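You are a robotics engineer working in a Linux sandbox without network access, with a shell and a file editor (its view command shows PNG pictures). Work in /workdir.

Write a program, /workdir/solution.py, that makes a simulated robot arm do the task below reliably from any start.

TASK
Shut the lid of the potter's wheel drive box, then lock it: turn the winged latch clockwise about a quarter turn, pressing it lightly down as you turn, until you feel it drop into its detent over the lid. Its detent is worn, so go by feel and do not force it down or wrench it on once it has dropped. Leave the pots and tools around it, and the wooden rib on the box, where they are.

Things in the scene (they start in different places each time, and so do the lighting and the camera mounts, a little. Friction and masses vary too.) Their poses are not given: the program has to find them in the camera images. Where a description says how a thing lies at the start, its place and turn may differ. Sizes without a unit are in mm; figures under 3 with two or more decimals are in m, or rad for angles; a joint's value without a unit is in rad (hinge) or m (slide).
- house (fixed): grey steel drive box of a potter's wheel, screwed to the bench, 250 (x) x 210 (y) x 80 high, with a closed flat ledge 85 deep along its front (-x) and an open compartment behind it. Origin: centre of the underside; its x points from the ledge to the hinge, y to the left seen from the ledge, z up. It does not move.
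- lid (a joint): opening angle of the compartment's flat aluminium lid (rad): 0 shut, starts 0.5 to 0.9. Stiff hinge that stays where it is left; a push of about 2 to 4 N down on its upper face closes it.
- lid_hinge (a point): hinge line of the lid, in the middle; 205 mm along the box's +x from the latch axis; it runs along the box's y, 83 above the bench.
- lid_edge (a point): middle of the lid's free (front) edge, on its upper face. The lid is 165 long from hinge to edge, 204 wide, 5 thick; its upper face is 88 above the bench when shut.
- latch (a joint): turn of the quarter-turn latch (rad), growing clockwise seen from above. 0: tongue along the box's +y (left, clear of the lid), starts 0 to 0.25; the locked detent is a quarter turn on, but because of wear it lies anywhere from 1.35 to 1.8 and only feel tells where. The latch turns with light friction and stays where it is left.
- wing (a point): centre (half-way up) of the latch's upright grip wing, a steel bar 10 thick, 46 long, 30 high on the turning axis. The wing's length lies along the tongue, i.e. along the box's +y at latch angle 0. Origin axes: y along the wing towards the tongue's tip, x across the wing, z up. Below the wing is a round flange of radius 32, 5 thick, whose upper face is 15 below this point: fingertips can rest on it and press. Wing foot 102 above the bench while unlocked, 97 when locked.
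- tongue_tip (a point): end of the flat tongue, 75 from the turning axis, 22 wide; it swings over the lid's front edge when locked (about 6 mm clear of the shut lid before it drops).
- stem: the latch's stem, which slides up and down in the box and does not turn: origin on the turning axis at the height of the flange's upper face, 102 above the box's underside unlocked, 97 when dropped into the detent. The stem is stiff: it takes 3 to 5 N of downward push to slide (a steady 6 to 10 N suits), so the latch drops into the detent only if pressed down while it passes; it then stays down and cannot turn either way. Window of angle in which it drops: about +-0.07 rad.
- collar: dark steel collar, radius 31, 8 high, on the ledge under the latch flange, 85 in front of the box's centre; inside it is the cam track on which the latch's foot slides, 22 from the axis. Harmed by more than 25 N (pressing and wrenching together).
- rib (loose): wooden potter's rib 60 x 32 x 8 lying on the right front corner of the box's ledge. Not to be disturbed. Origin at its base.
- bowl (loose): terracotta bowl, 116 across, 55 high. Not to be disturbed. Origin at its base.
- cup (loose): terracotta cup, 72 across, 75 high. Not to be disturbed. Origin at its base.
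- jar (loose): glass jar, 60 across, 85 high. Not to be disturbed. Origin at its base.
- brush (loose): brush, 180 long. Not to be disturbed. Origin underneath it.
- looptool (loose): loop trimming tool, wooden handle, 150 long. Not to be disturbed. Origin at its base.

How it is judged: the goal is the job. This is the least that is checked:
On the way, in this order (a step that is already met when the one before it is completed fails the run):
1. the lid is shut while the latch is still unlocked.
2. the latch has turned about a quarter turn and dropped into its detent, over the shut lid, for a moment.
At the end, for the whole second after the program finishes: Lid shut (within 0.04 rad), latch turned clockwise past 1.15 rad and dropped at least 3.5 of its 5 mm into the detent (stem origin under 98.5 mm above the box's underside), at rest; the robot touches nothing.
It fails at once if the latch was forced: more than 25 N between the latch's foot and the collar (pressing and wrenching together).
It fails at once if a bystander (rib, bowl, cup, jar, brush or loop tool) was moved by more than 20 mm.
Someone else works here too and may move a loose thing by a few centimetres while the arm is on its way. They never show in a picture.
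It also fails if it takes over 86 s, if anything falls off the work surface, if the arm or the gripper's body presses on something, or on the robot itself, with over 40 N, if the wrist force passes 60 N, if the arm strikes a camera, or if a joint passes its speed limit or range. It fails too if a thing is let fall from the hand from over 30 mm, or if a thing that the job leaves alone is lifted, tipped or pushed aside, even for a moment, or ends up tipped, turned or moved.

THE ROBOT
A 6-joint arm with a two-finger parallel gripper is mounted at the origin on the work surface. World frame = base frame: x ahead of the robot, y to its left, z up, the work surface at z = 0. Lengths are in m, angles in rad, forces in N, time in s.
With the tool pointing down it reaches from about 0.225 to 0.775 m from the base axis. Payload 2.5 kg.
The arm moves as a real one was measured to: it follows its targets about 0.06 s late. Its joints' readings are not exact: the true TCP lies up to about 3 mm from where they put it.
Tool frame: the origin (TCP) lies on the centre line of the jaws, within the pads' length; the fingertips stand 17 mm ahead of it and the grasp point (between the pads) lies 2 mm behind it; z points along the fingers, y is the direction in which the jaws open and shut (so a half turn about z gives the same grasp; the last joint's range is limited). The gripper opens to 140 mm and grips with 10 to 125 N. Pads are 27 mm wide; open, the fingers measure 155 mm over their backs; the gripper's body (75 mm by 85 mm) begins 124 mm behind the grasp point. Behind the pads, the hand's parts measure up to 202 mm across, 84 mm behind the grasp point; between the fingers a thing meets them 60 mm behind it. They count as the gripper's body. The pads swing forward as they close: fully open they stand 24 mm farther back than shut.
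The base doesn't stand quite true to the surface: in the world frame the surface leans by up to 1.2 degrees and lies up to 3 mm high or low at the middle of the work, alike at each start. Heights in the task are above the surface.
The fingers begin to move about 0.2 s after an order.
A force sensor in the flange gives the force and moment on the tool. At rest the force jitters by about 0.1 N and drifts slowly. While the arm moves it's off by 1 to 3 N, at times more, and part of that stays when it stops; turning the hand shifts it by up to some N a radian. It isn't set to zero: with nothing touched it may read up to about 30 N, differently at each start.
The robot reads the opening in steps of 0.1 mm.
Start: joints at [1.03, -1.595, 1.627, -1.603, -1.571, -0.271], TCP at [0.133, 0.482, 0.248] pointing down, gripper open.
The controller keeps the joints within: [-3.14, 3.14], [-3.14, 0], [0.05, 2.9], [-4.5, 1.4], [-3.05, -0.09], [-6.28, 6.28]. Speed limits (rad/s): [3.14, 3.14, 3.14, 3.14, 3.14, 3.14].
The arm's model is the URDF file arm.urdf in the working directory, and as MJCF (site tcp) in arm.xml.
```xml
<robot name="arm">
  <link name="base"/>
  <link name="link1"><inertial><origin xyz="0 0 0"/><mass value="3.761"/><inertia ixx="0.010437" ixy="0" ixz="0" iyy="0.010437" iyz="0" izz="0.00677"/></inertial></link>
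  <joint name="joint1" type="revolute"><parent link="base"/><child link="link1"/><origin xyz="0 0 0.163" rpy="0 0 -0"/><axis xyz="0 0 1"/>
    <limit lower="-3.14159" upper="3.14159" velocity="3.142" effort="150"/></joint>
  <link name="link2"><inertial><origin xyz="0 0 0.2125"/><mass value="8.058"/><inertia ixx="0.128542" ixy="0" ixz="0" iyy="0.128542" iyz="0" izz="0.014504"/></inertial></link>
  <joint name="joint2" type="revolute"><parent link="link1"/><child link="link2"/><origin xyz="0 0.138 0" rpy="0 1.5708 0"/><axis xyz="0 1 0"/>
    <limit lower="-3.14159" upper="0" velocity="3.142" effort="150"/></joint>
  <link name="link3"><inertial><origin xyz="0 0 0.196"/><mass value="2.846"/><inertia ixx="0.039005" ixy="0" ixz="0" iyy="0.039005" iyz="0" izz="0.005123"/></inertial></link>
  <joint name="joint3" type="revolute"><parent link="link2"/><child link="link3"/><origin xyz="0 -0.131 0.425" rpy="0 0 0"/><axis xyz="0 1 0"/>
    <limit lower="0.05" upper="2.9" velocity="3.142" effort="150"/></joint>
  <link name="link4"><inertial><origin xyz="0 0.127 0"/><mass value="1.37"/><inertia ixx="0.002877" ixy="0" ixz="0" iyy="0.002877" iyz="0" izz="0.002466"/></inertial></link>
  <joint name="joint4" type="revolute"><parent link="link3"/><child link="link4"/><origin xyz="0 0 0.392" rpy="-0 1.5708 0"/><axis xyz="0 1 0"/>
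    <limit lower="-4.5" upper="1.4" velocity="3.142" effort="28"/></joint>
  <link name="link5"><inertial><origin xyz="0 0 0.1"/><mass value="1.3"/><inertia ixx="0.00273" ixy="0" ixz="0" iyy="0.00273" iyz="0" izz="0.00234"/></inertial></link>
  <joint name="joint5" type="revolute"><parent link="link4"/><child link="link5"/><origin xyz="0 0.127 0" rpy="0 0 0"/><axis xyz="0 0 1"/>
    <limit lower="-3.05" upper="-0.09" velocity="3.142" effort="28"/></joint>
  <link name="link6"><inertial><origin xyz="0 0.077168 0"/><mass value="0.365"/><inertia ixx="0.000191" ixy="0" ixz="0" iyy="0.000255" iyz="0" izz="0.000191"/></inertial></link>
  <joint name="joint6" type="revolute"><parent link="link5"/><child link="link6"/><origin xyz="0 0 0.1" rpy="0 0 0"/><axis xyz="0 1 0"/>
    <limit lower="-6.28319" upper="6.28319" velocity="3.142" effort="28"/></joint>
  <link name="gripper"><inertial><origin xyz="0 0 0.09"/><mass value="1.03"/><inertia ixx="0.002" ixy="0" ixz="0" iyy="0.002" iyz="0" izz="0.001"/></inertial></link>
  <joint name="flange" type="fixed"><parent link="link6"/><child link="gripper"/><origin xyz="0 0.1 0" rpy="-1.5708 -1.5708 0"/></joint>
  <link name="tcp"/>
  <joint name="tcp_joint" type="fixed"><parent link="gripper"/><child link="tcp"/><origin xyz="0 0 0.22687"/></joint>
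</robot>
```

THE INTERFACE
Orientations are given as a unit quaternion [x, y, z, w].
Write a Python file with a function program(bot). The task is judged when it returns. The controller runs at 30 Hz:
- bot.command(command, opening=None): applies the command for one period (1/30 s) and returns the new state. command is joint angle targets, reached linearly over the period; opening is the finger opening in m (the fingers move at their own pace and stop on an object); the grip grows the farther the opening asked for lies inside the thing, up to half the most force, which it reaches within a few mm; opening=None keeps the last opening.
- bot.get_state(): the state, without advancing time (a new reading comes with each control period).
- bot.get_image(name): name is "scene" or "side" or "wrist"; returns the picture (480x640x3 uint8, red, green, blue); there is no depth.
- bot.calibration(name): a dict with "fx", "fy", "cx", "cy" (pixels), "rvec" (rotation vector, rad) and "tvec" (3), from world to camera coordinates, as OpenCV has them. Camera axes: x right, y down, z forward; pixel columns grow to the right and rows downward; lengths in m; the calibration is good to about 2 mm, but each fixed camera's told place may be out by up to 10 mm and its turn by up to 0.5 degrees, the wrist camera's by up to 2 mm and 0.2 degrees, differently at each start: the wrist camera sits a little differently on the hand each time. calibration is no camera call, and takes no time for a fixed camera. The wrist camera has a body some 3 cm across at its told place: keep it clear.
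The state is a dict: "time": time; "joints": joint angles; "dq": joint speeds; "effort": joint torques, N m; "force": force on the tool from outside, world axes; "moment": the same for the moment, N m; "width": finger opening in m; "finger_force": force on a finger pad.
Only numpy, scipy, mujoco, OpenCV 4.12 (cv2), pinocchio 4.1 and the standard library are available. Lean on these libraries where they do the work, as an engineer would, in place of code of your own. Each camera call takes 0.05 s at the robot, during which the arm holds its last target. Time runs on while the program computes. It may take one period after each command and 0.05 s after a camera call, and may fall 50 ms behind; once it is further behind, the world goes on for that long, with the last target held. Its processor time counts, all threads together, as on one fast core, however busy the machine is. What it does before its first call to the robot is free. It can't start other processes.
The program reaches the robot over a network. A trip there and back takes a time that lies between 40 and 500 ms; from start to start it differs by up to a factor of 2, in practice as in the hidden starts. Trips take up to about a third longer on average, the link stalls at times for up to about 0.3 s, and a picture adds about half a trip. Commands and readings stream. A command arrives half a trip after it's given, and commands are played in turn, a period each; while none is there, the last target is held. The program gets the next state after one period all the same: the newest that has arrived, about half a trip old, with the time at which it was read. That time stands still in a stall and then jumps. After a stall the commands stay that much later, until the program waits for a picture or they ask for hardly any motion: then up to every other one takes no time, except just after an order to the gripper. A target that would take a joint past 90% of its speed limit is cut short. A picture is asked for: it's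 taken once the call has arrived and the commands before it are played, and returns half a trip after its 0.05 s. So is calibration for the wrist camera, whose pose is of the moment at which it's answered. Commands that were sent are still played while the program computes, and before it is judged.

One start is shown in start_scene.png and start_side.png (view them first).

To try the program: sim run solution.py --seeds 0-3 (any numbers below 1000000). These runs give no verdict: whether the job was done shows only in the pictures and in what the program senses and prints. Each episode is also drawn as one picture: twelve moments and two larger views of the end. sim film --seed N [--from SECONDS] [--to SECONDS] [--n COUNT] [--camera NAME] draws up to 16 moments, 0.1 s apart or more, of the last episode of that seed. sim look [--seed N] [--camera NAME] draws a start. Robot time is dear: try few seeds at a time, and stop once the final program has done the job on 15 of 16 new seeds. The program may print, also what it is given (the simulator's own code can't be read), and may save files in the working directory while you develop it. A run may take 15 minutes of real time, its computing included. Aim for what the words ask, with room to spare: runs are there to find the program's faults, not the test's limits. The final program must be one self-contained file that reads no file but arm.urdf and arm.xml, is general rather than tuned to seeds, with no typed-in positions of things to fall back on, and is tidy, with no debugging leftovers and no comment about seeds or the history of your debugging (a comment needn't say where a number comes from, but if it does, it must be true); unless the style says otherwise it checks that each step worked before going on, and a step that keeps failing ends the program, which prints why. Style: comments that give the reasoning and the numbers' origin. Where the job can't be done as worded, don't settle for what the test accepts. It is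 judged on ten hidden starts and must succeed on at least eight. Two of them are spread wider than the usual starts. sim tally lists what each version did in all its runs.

View /workdir/start_scene.png

View /workdir/start_side.png

```bash
cd /workdir; ls -la; cat arm.xml; sim --help; nproc
```

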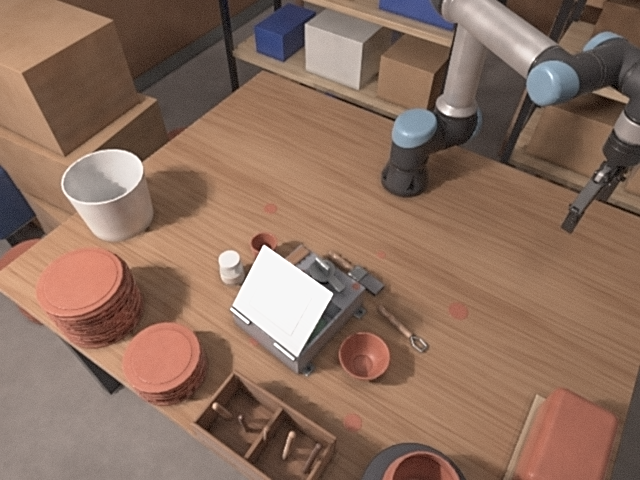

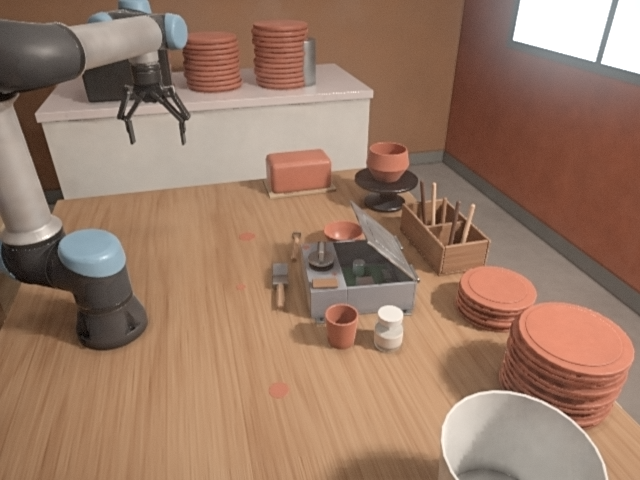

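```text
total 872
drwxr-xr-x  3 agent agent   4096 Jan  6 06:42 .
drwxr-xr-x 23 root  root    4096 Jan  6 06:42 ..
-rw-r--r--  1 agent agent   2854 Jan  1  1970 arm.urdf
-rw-r--r--  1 agent agent   1910 Jan  1  1970 arm.xml
drwxr-xr-x  2 agent agent   4096 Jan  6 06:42 pics
-rw-r--r--  1 agent agent 479444 Jan  1  1970 start_scene.png
-rw-r--r--  1 agent agent 387190 Jan  1  1970 start_side.png
<mujoco model="arm">
  <compiler angle="radian" eulerseq="XYZ"/>
  <worldbody>
    <body name="link1" pos="0 0 0.163" euler="0 0 -0">
      <joint name="joint1" axis="0 0 1" range="-3.14159 3.14159" armature="2.92"/>
      <inertial pos="0 0 0" mass="3.761" fullinertia="0.010437 0.010437 0.00677 0 0 0"/>
      <body name="link2" pos="0 0.138 0" euler="0 1.5708 0">
        <joint name="joint2" axis="0 1 0" range="-3.14159 0" armature="2.93"/>
        <inertial pos="0 0 0.2125" mass="8.058" fullinertia="0.128542 0.128542 0.014504 0 0 0"/>
        <body name="link3" pos="0 -0.131 0.425" euler="0 0 0">
          <joint name="joint3" axis="0 1 0" range="0.05 2.9" armature="2.59"/>
          <inertial pos="0 0 0.196" mass="2.846" fullinertia="0.039005 0.039005 0.005123 0 0 0"/>
          <body name="link4" pos="0 0 0.392" euler="-0 1.5708 0">
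            <joint name="joint4" axis="0 1 0" range="-4.5 1.4" armature="0.304"/>
            <inertial pos="0 0.127 0" mass="1.37" fullinertia="0.002877 0.002877 0.002466 0 0 0"/>
            <body name="link5" pos="0 0.127 0" euler="0 0 0">
              <joint name="joint5" axis="0 0 1" range="-3.05 -0.09" armature="0.299"/>
              <inertial pos="0 0 0.1" mass="1.3" fullinertia="0.00273 0.00273 0.00234 0 0 0"/>
              <body name="link6" pos="0 0 0.1" euler="0 0 0">
                <joint name="joint6" axis="0 1 0" range="-6.28319 6.28319" armature="0.292"/>
                <inertial pos="0 0.077168 0" mass="0.365" fullinertia="0.000191 0.000255 0.000191 0 0 0"/>
                <body name="gripper" pos="0 0.1 0" euler="-1.5708 -1.5708 0">
                  <inertial pos="0 0 0.090" mass="1.03" diaginertia="0.002 0.002 0.001"/>
                  <site name="tcp" pos="0 0 0.22687"/>
                </body>
              </body>
            </body>
          </body>
        </body>
      </body>
    </body>
  </worldbody>
</mujoco>usage: sim [-h] {run,look,film,tally} ...

positional arguments:
  {run,look,film,tally}

options:
  -h, --help            show this help message and exit
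4
```

```bash
cd /workdir; for c in run look film tally; do sim $c --help; done; ls pics; python3 -c "import cv2,mujoco,scipy;print(cv2.__version__,mujoco.__version__,scipy.__version__)"; python3 -c "import matplotlib; print('mpl')"
```

```bash
cd /workdir; for s in 0 1 2 3 4 5; do sim look --seed $s; done; sim look --seed 0 --camera wrist; ls -R pics
```

```text
usage: sim run [-h] [--seeds SEEDS] [--film] program

positional arguments:
  program

options:
  -h, --help     show this help message and exit
  --seeds SEEDS
  --film
usage: sim look [-h] [--seed SEED] [--camera CAMERA]

options:
  -h, --help       show this help message and exit
  --seed SEED
  --camera CAMERA
usage: sim film [-h] [--seed SEED] [--from START] [--to STOP] [--n N]
                [--camera CAMERA]

options:
  -h, --help       show this help message and exit
  --seed SEED
  --from START
  --to STOP
  --n N
  --camera CAMERA
usage: sim tally [-h] [program]

positional arguments:
  program

options:
  -h, --help  show this help message and exit
4.12.0 3.10.0 1.16.1
Traceback (most recent call last):
  File "<string>", line 1, in <module>
    import matplotlib; print('mpl')
    ^^^^^^^^^^^^^^^^^
ModuleNotFoundError: No module named 'matplotlib'
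```

```text
picture: /workdir/pics/look_1.png
picture: /workdir/pics/look_2.png
picture: /workdir/pics/look_3.png
picture: /workdir/pics/look_4.png
picture: /workdir/pics/look_5.png
picture: /workdir/pics/look_6.png
picture: /workdir/pics/look_7.png
pics:
look_1.png
look_2.png
look_3.png
look_4.png
look_5.png
look_6.png
look_7.png
```

```bash
cd /workdir; python3 -c "
import cv2,numpy as np
ims=[cv2.imread(f'pics/look_{i}.png') for i in range(1,8)]
print([i.shape for i in ims])
cv2.imwrite('/tmp/m.png',np.vstack([np.hstack(ims[0:3]),np.hstack(ims[3:6])]))
"
```

View /tmp/m.png

View /workdir/pics/look_7.png

```text
[(480, 640, 3), (480, 640, 3), (480, 640, 3), (480, 640, 3), (480, 640, 3), (480, 640, 3), (480, 640, 3)]
```

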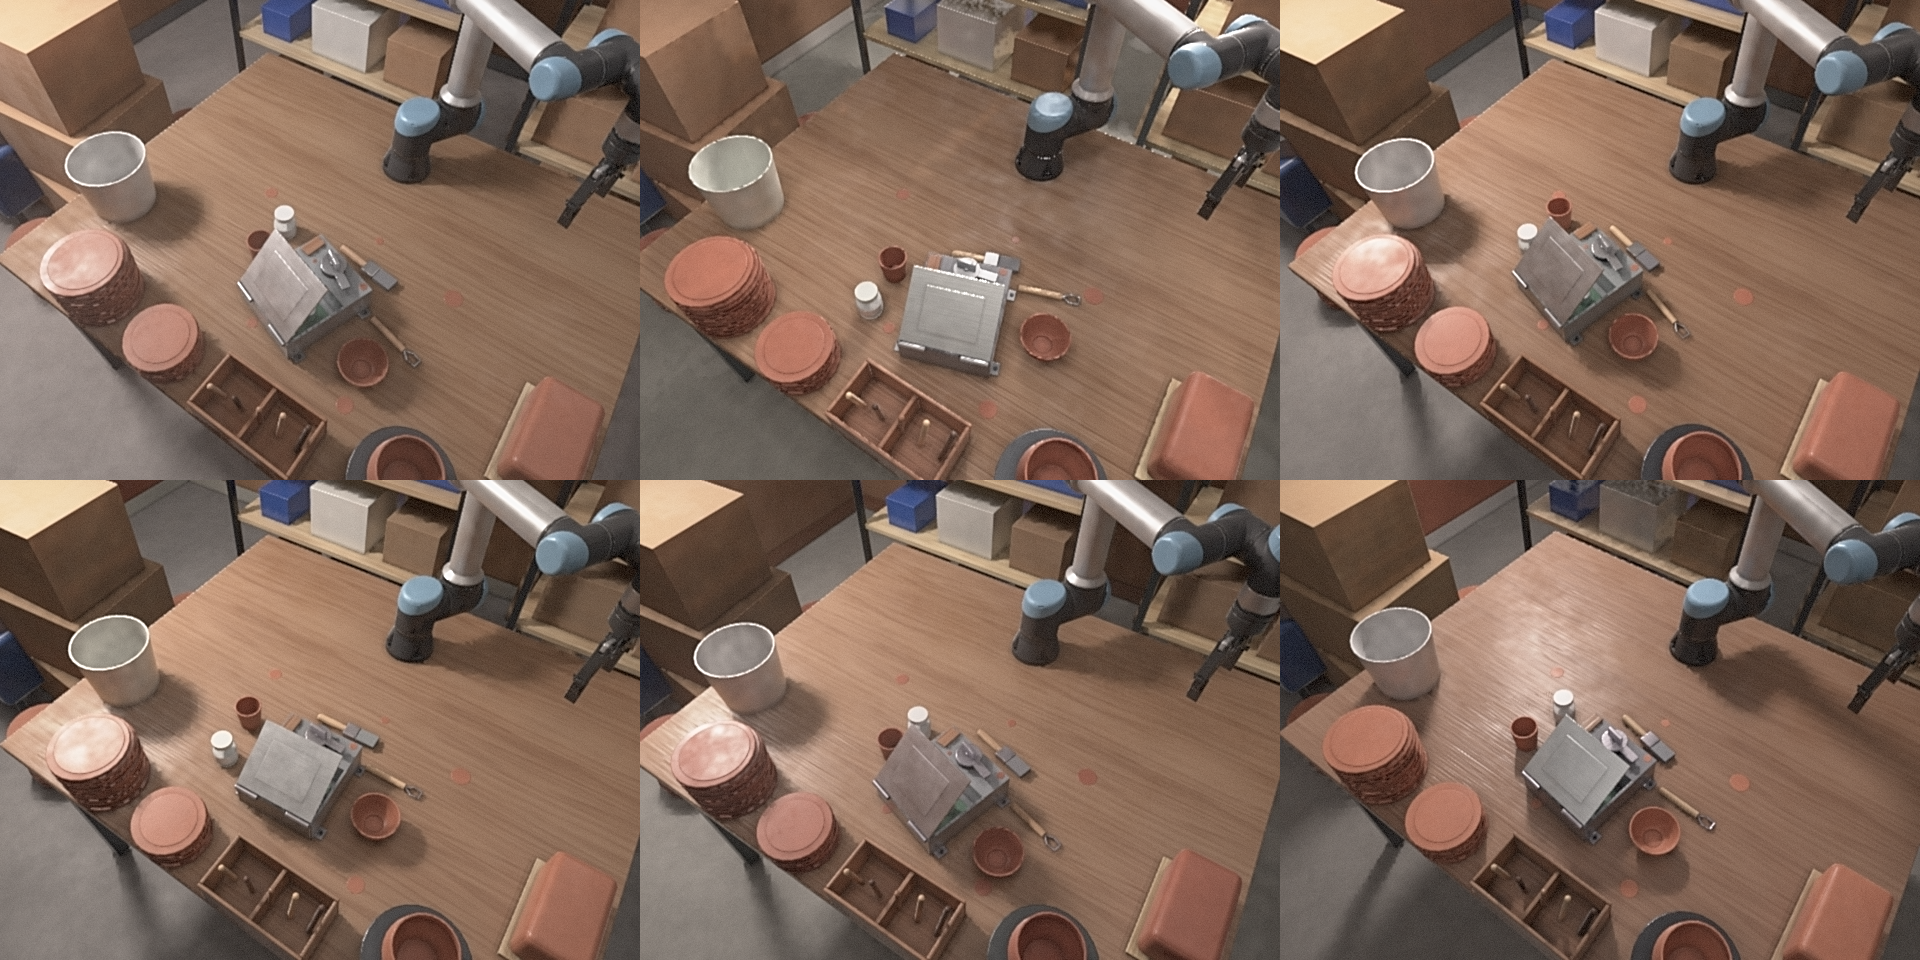

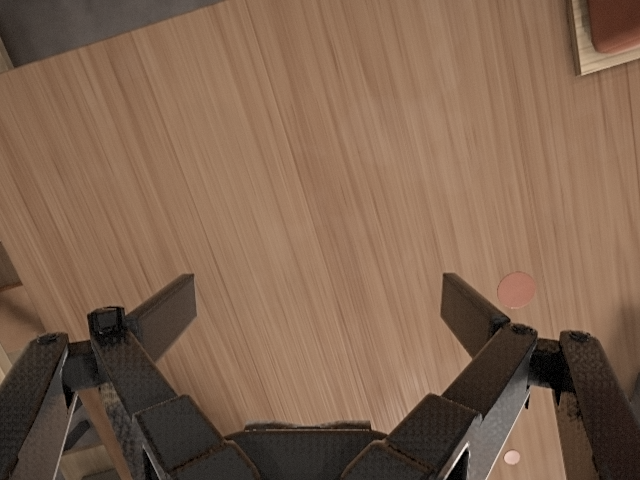

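```bash
mkdir -p /workdir/dev /workdir/data; cd /workdir; cat > dev/probe0.py <<'E'
import numpy as np, mujoco, cv2, pickle, time
from scipy.spatial.transform import Rotation as Rot
def program(bot):
    m=mujoco.MjModel.from_xml_path('arm.xml'); d=mujoco.MjData(m)
    s=bot.get_state(); print(s)
    d.qpos[:]=s['joints']; mujoco.mj_kinematics(m,d)
    p=d.site_xpos[0].copy(); R=d.site_xmat[0].reshape(3,3).copy(); print(p,R)
    for n in ['scene','side','wrist']:
        c=bot.calibration(n); print(n,c)
        Rc=Rot.from_rotvec(np.ravel(c['rvec'])).as_matrix(); pos=-Rc.T@np.ravel(c['tvec']); print(pos,Rc.T)
    print('in tool',R.T@(pos-p), R.T@Rc.T)
    out={n:(bot.get_image(n),bot.calibration(n)) for n in ['scene','side']}
    pickle.dump(out,open('data/p0.pkl','wb'))
    print(bot.get_state()['time'])
E
sim run dev/probe0.py --seeds 0
```

```text
seed 0: ran (1.67 s)
  peaks (forces smoothed over 0.04 s; joint_speed as a share of its limit): {'wrist_N': 0.04, 'joint_speed': 0.0}
  printed:
    {'time': 0.0, 'joints': array([ 1.029696, -1.5945  ,  1.627212, -1.6035  , -1.5708  , -0.27132 ]), 'dq': array([ 0.00182147, -0.00067657, -0.00254975, -0.00212819, -0.00219356,
           -0.00061284]), 'effort': array([-3.67153221e-01, -2.26727208e+01, -2.36992320e+01, -2.65390476e+00,
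           -3.82905712e-02,  7.69449153e-03]), 'force': array([  6.15471771,  11.28081125, -18.86036539]), 'moment': array([ 0.28985355, -0.36471107, -0.12293703]), 'finger_force': 0.0, 'width': 0.140049}
    [0.13326549 0.48191694 0.24818682] [[ 2.66516175e-01  9.63830446e-01 -1.38413879e-06]
     [ 9.63830446e-01 -2.66516175e-01 -1.63051303e-05]
     [-1.60842764e-05  3.01150586e-06 -1.00000000e+00]]
    scene {'fx': 489.7861426375073, 'fy': 489.7861426375073, 'cx': 317.44244872613336, 'cy': 242.30106143679814, 'rvec': array([ 1.25114187,  2.40677309, -0.78616235]), 'tvec': array([ 0.26867122, -0.22540804,  1.553369  ])}
    [1.08551761 0.38774734 1.0987501 ] [[-0.56733044  0.64932936 -0.50646575]
     [ 0.82309519  0.46617846 -0.32433308]
     [ 0.02550443 -0.60087355 -0.79893711]]
    side {'fx': 486.8877928038437, 'fy': 486.8877928038437, 'cx': 321.6120791682794, 'cy': 239.10510854676795, 'rvec': array([ 2.08753291, -0.26929336,  0.13855603]), 'tvec': array([-0.48266748,  0.1784125 ,  1.12373061])}
    [ 0.25799056 -0.97275936  0.71746045] [[ 0.96881442 -0.1347591   0.20793895]
     [-0.24753223 -0.4882681   0.83685247]
     [-0.01124353 -0.86222633 -0.5063984 ]]
    wrist {'fx': 366.32424879202233, 'fy': 366.32424879202233, 'cx': 327.6239592166101, 'cy': 245.9692163742102, 'rvec': array([-2.90188448,  0.39574047,  0.04334681]), 'tvec': array([-0.0063679 ,  0.46042217,  0.56570989])}
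    [0.15909409 0.54771924 0.45469716] [[ 9.63469214e-01 -2.61575570e-01 -5.74916911e-02]
     [-2.67818649e-01 -9.41403220e-01 -2.05019876e-01]
     [-4.94672273e-04  2.12927686e-01 -9.77067836e-01]]
    in tool [ 0.07030268  0.00735763 -0.20651144] [[-1.35162967e-03 -9.77070630e-01 -2.12911148e-01]
     [ 9.99998963e-01 -1.21467145e-03 -7.74071582e-04]
     [ 4.97705515e-04 -2.12911974e-01  9.77071258e-01]]
    0.3333
1 run
```

```bash
cd /workdir; cat > dev/probe1.py <<'E'
import numpy as np, mujoco, cv2, pickle, time, os
from scipy.spatial.transform import Rotation as Rot
m=mujoco.MjModel.from_xml_path('arm.xml'); d=mujoco.MjData(m)
def fk(q):
    d.qpos[:]=q; mujoco.mj_kinematics(m,d); mujoco.mj_comPos(m,d)
    return d.site_xpos[0].copy(), d.site_xmat[0].reshape(3,3).copy()
def ik(p,R,q):
    q=q.copy(); J=np.zeros((6,6))
    for i in range(50):
        p0,R0=fk(q); e=np.r_[p-p0,Rot.from_matrix(R@R0.T).as_rotvec()]
        if np.abs(e).max()<1e-7: break
        mujoco.mj_jacSite(m,d,J[:3],J[3:],0); dq=np.linalg.solve(J,e); q+=dq*min(1,.3/np.abs(dq).max())
    return q
def down(yaw,tilt=0):
    return Rot.from_euler('z',yaw).as_matrix()@Rot.from_euler('y',-tilt).as_matrix()@np.diag([1.,-1,-1])
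def program(bot):
    q=bot.get_state()['joints'].copy(); log=[]
    out=[(n,bot.get_image(n),bot.calibration(n)) for n in ['scene','side']]
    def go(p,R,T):
        nonlocal q
        q1=ik(np.array(p),R,q); n=int(T*30)
        for i in range(1,n+1):
            u=i/n; u=u**3*(10-15*u+6*u*u); log.append((q+(q1-q)*u,bot.command(q+(q1-q)*u)))
        q=q1
        for i in range(10): log.append((q,bot.command(q)))
    for p,R,T in [([.45,0,.33],down(0,.2),2.5),([.36,-.1,.25],down(.4,.55),1.5),([.36,.1,.25],down(-.4,.55),1.5),([.45,0,.27],down(0,.1),1.5)]:
        go(p,R,T); out.append(('wrist',bot.get_image('wrist'),bot.calibration('wrist')))
    k=len([f for f in os.listdir('data') if f.startswith('p1_')])
    pickle.dump((out,log),open(f'data/p1_{time.time():.0f}_{int(out[0][2]["fx"]*1000)}.pkl','wb'))
    print(out[0][2]['fx'])
E
python3 - <<'E'
import pickle,cv2,numpy as np
o=pickle.load(open('data/p0.pkl','rb'));c=o['scene'][1]
R=cv2.Rodrigues(c['rvec'])[0];C=-R.T@c['tvec']
for u,v,z in [(333,262,.1),(268,312,.083)]:
    r=R.T@np.array([(u-c['cx'])/c['fx'],(v-c['cy'])/c['fy'],1]);print(C+r*(z-C[2])/r[2])
E
sim run dev/probe1.py --seeds 0-2; ls data
```

```text
[0.48020134 0.0483436  0.1       ]
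[ 0.67694432 -0.00283589  0.083     ]
seed 0: ran (10.86 s)
  peaks (forces smoothed over 0.04 s; joint_speed as a share of its limit): {'wrist_N': 1.11, 'joint_speed': 0.84}
  printed:
    489.7861426375073
seed 1: ran (11.31 s)
  peaks (forces smoothed over 0.04 s; joint_speed as a share of its limit): {'wrist_N': 1.08, 'joint_speed': 0.84}
  printed:
    489.7861426375073
seed 2: ran (10.77 s)
  peaks (forces smoothed over 0.04 s; joint_speed as a share of its limit): {'wrist_N': 1.85, 'joint_speed': 0.84}
  printed:
    489.7861426375073
seed 0 drawn, picture: /workdir/pics/film_4_0.png
seed 1 drawn, picture: /workdir/pics/film_4_1.png
seed 2 drawn, picture: /workdir/pics/film_4_2.png
3 run
p0.pkl
p1_1799217835_489786.pkl
p1_1799217836_489786.pkl
```

```bash
cd /workdir; python3 - <<'E'
import pickle,cv2,numpy as np,glob
for k,f in enumerate(sorted(glob.glob('data/p1_*'))):
    o,log=pickle.load(open(f,'rb'))
    ims=[x[1][:,:,::-1] for x in o]
    cv2.imwrite(f'/tmp/m{k}.png',np.vstack([np.hstack(ims[0:3]),np.hstack(ims[3:6])]))
    print(o[0][2],o[2][2])
E
```

View /tmp/m0.png

View /tmp/m1.png

```text
{'fx': 489.7861426375073, 'fy': 489.7861426375073, 'cx': 317.44244872613336, 'cy': 242.30106143679814, 'rvec': array([ 1.26910372,  2.4021775 , -0.81421669]), 'tvec': array([ 0.2882074 , -0.24100857,  1.54955475])} {'fx': 366.32424879202233, 'fy': 366.32424879202233, 'cx': 327.6239592166101, 'cy': 245.9692163742102, 'rvec': array([-2.21317518,  2.21584118,  0.01697471]), 'tvec': array([-0.00636682,  0.46987866,  0.55325726])}
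{'fx': 489.7861426375073, 'fy': 489.7861426375073, 'cx': 317.44244872613336, 'cy': 242.30106143679814, 'rvec': array([ 1.29163933,  2.37675206, -0.78288158]), 'tvec': array([ 0.25302663, -0.24860146,  1.52057905])} {'fx': 366.32424879202233, 'fy': 366.32424879202233, 'cx': 327.6239592166101, 'cy': 245.9692163742102, 'rvec': array([-2.21317502,  2.21584113,  0.01697477]), 'tvec': array([-0.0063663 ,  0.46987445,  0.55325947])}
```

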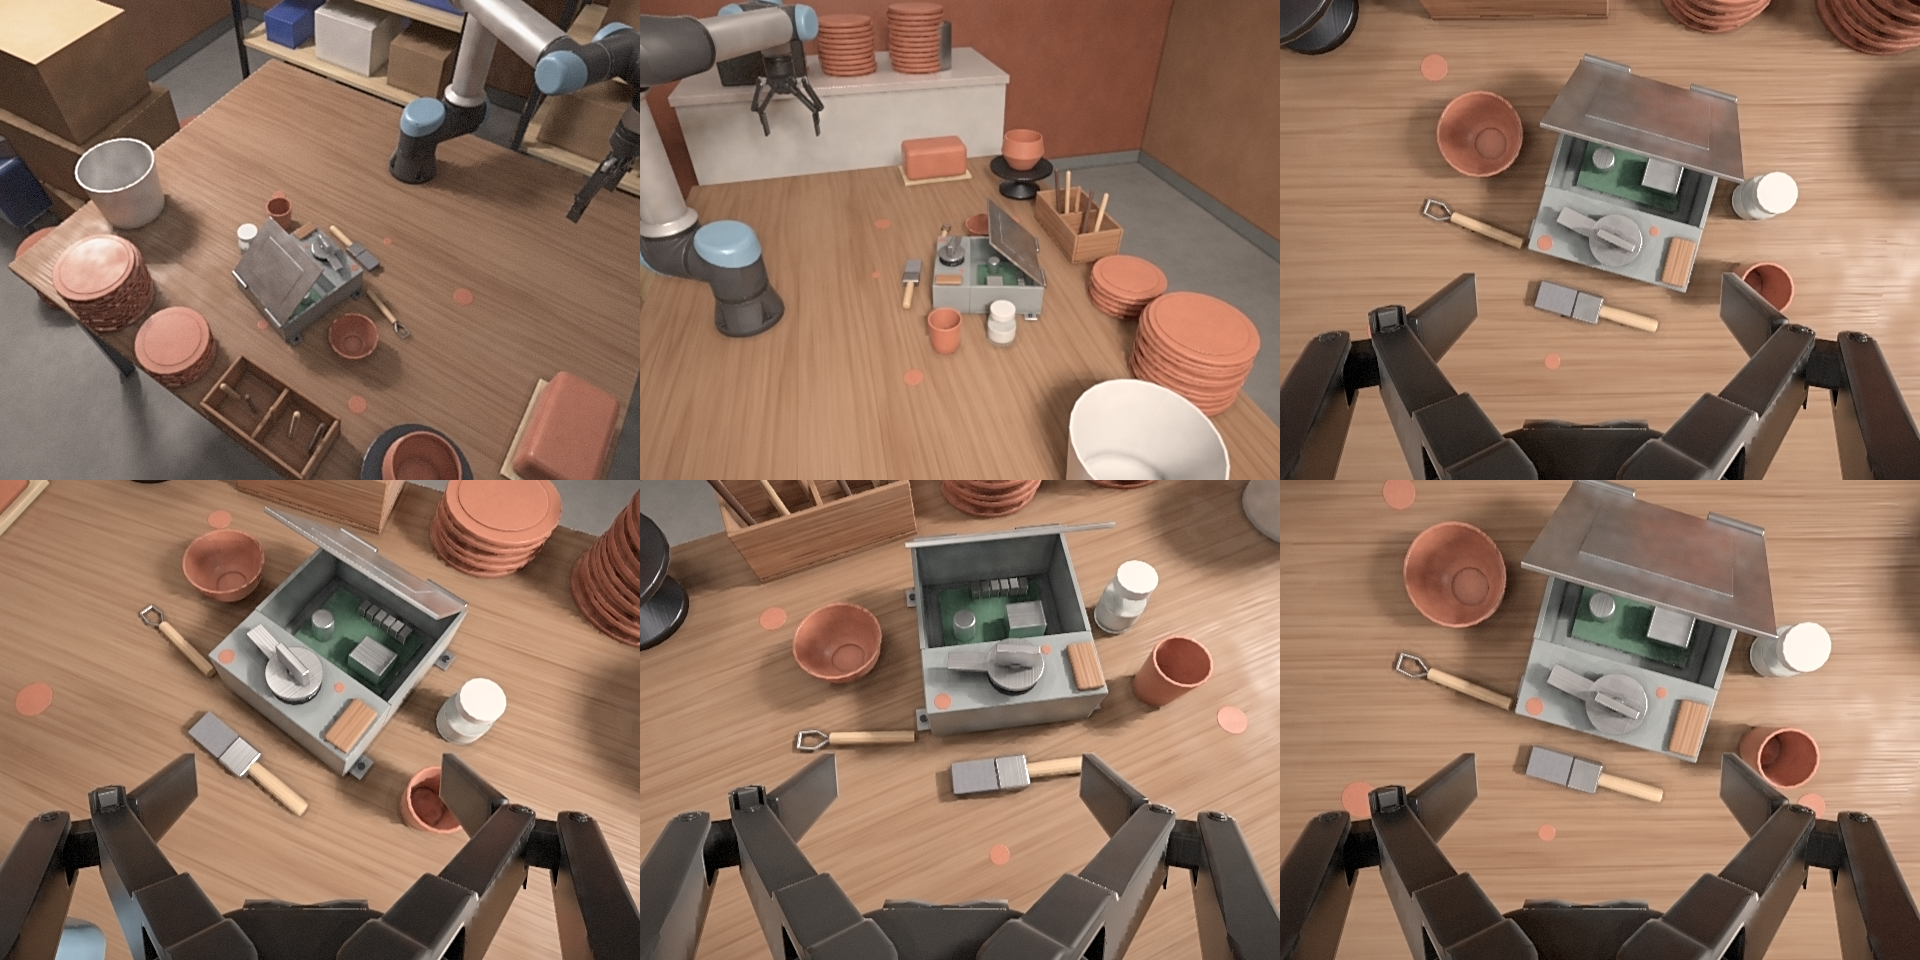

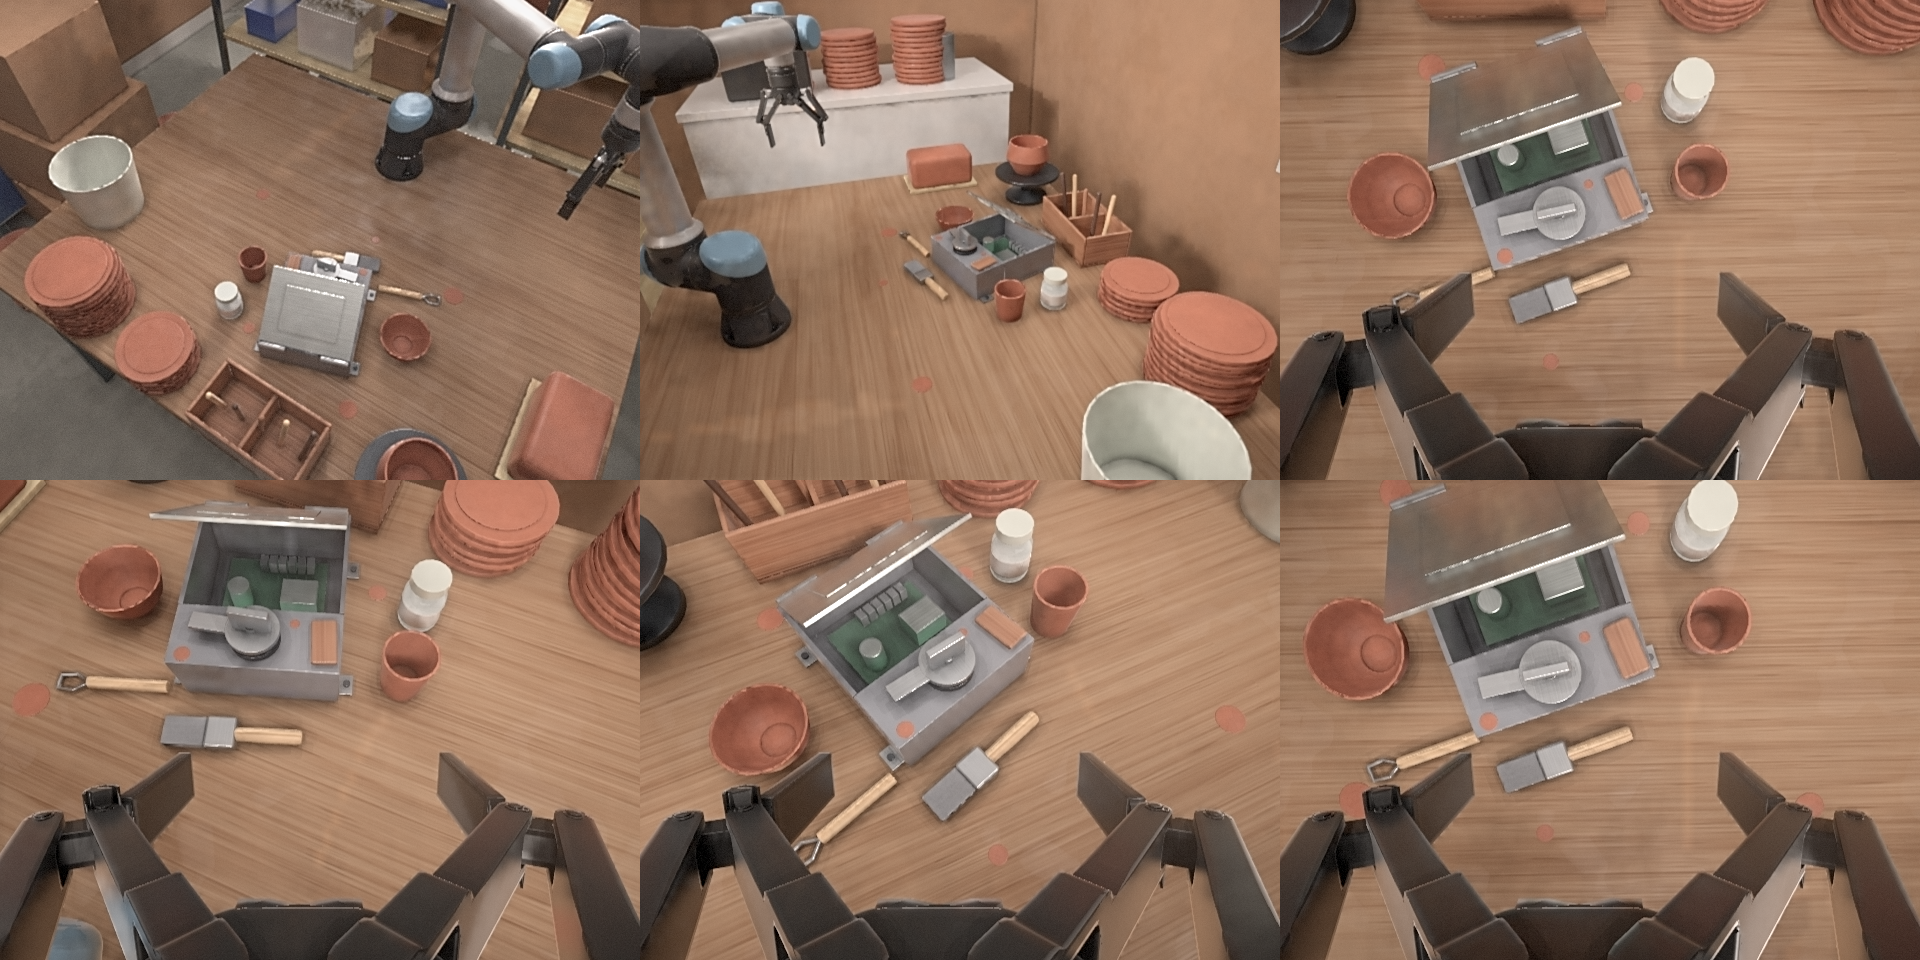

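```bash
cd /workdir; cat > dev/plot.py <<'E'
import numpy as np, cv2
COL=[(0,0,220),(0,150,0),(220,0,0),(0,140,220),(160,0,160),(100,100,0)]
def plot(t,panels,path,W=1500,H=200,marks=()):
    t=np.asarray(t,float); out=[]
    for name,Y in panels:
        Y=np.asarray(Y,float).reshape(len(t),-1); im=np.full((H,W,3),255,np.uint8)
        lo,hi=np.nanmin(Y),np.nanmax(Y); hi+=1e-9; pad=.05*(hi-lo); lo-=pad; hi+=pad
        X=lambda v:70+(v-t[0])/(t[-1]-t[0])*(W-80); Yf=lambda v:H-15-(v-lo)/(hi-lo)*(H-25)
        def ticks(a,b,n):
            s=10**np.floor(np.log10((b-a)/n)); s*=[k for k in (1,2,5,10) if (b-a)/(s*k)<=n][0]; return np.arange(np.ceil(a/s)*s,b,s)
        for v in ticks(lo,hi,8): cv2.line(im,(70,int(Yf(v))),(W,int(Yf(v))),(225,)*3); cv2.putText(im,f'{v:.4g}' if abs(v)>1e-9 else '0',(2,int(Yf(v))+4),0,.4,(0,0,0))
        for v in ticks(t[0],t[-1],30): cv2.line(im,(int(X(v)),0),(int(X(v)),H-15),(225,)*3); cv2.putText(im,f'{v:.4g}',(int(X(v))-8,H-2),0,.4,(0,0,0))
        for k in range(Y.shape[1]): cv2.polylines(im,[np.int32(np.c_[X(t),Yf(Y[:,k])]*16)],False,COL[k],1,cv2.LINE_AA,4)
        cv2.putText(im,name,(80,14),0,.5,(0,0,0)); out.append(im)
    cv2.imwrite(path,np.vstack(out))
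E
python3 - <<'E'
import pickle,cv2,numpy as np,glob,sys
sys.path.insert(0,'dev'); from plot import plot
P=[]
for k,f in enumerate(sorted(glob.glob('data/p1_*'))):
    o,log=pickle.load(open(f,'rb'))
    n=np.arange(len(log))/30
    g=lambda key:np.array([s[key] for q,s in log])
    P+=[('q1 cmd/meas',np.c_[[q[0] for q,s in log],g('joints')[:,0]]),('t-n',g('time')-n),('F',g('force')-g('force')[0]),('M',g('moment')-g('moment')[0])]
plot(n,P,'/tmp/p.png',H=160)
E
```

View /tmp/p.png

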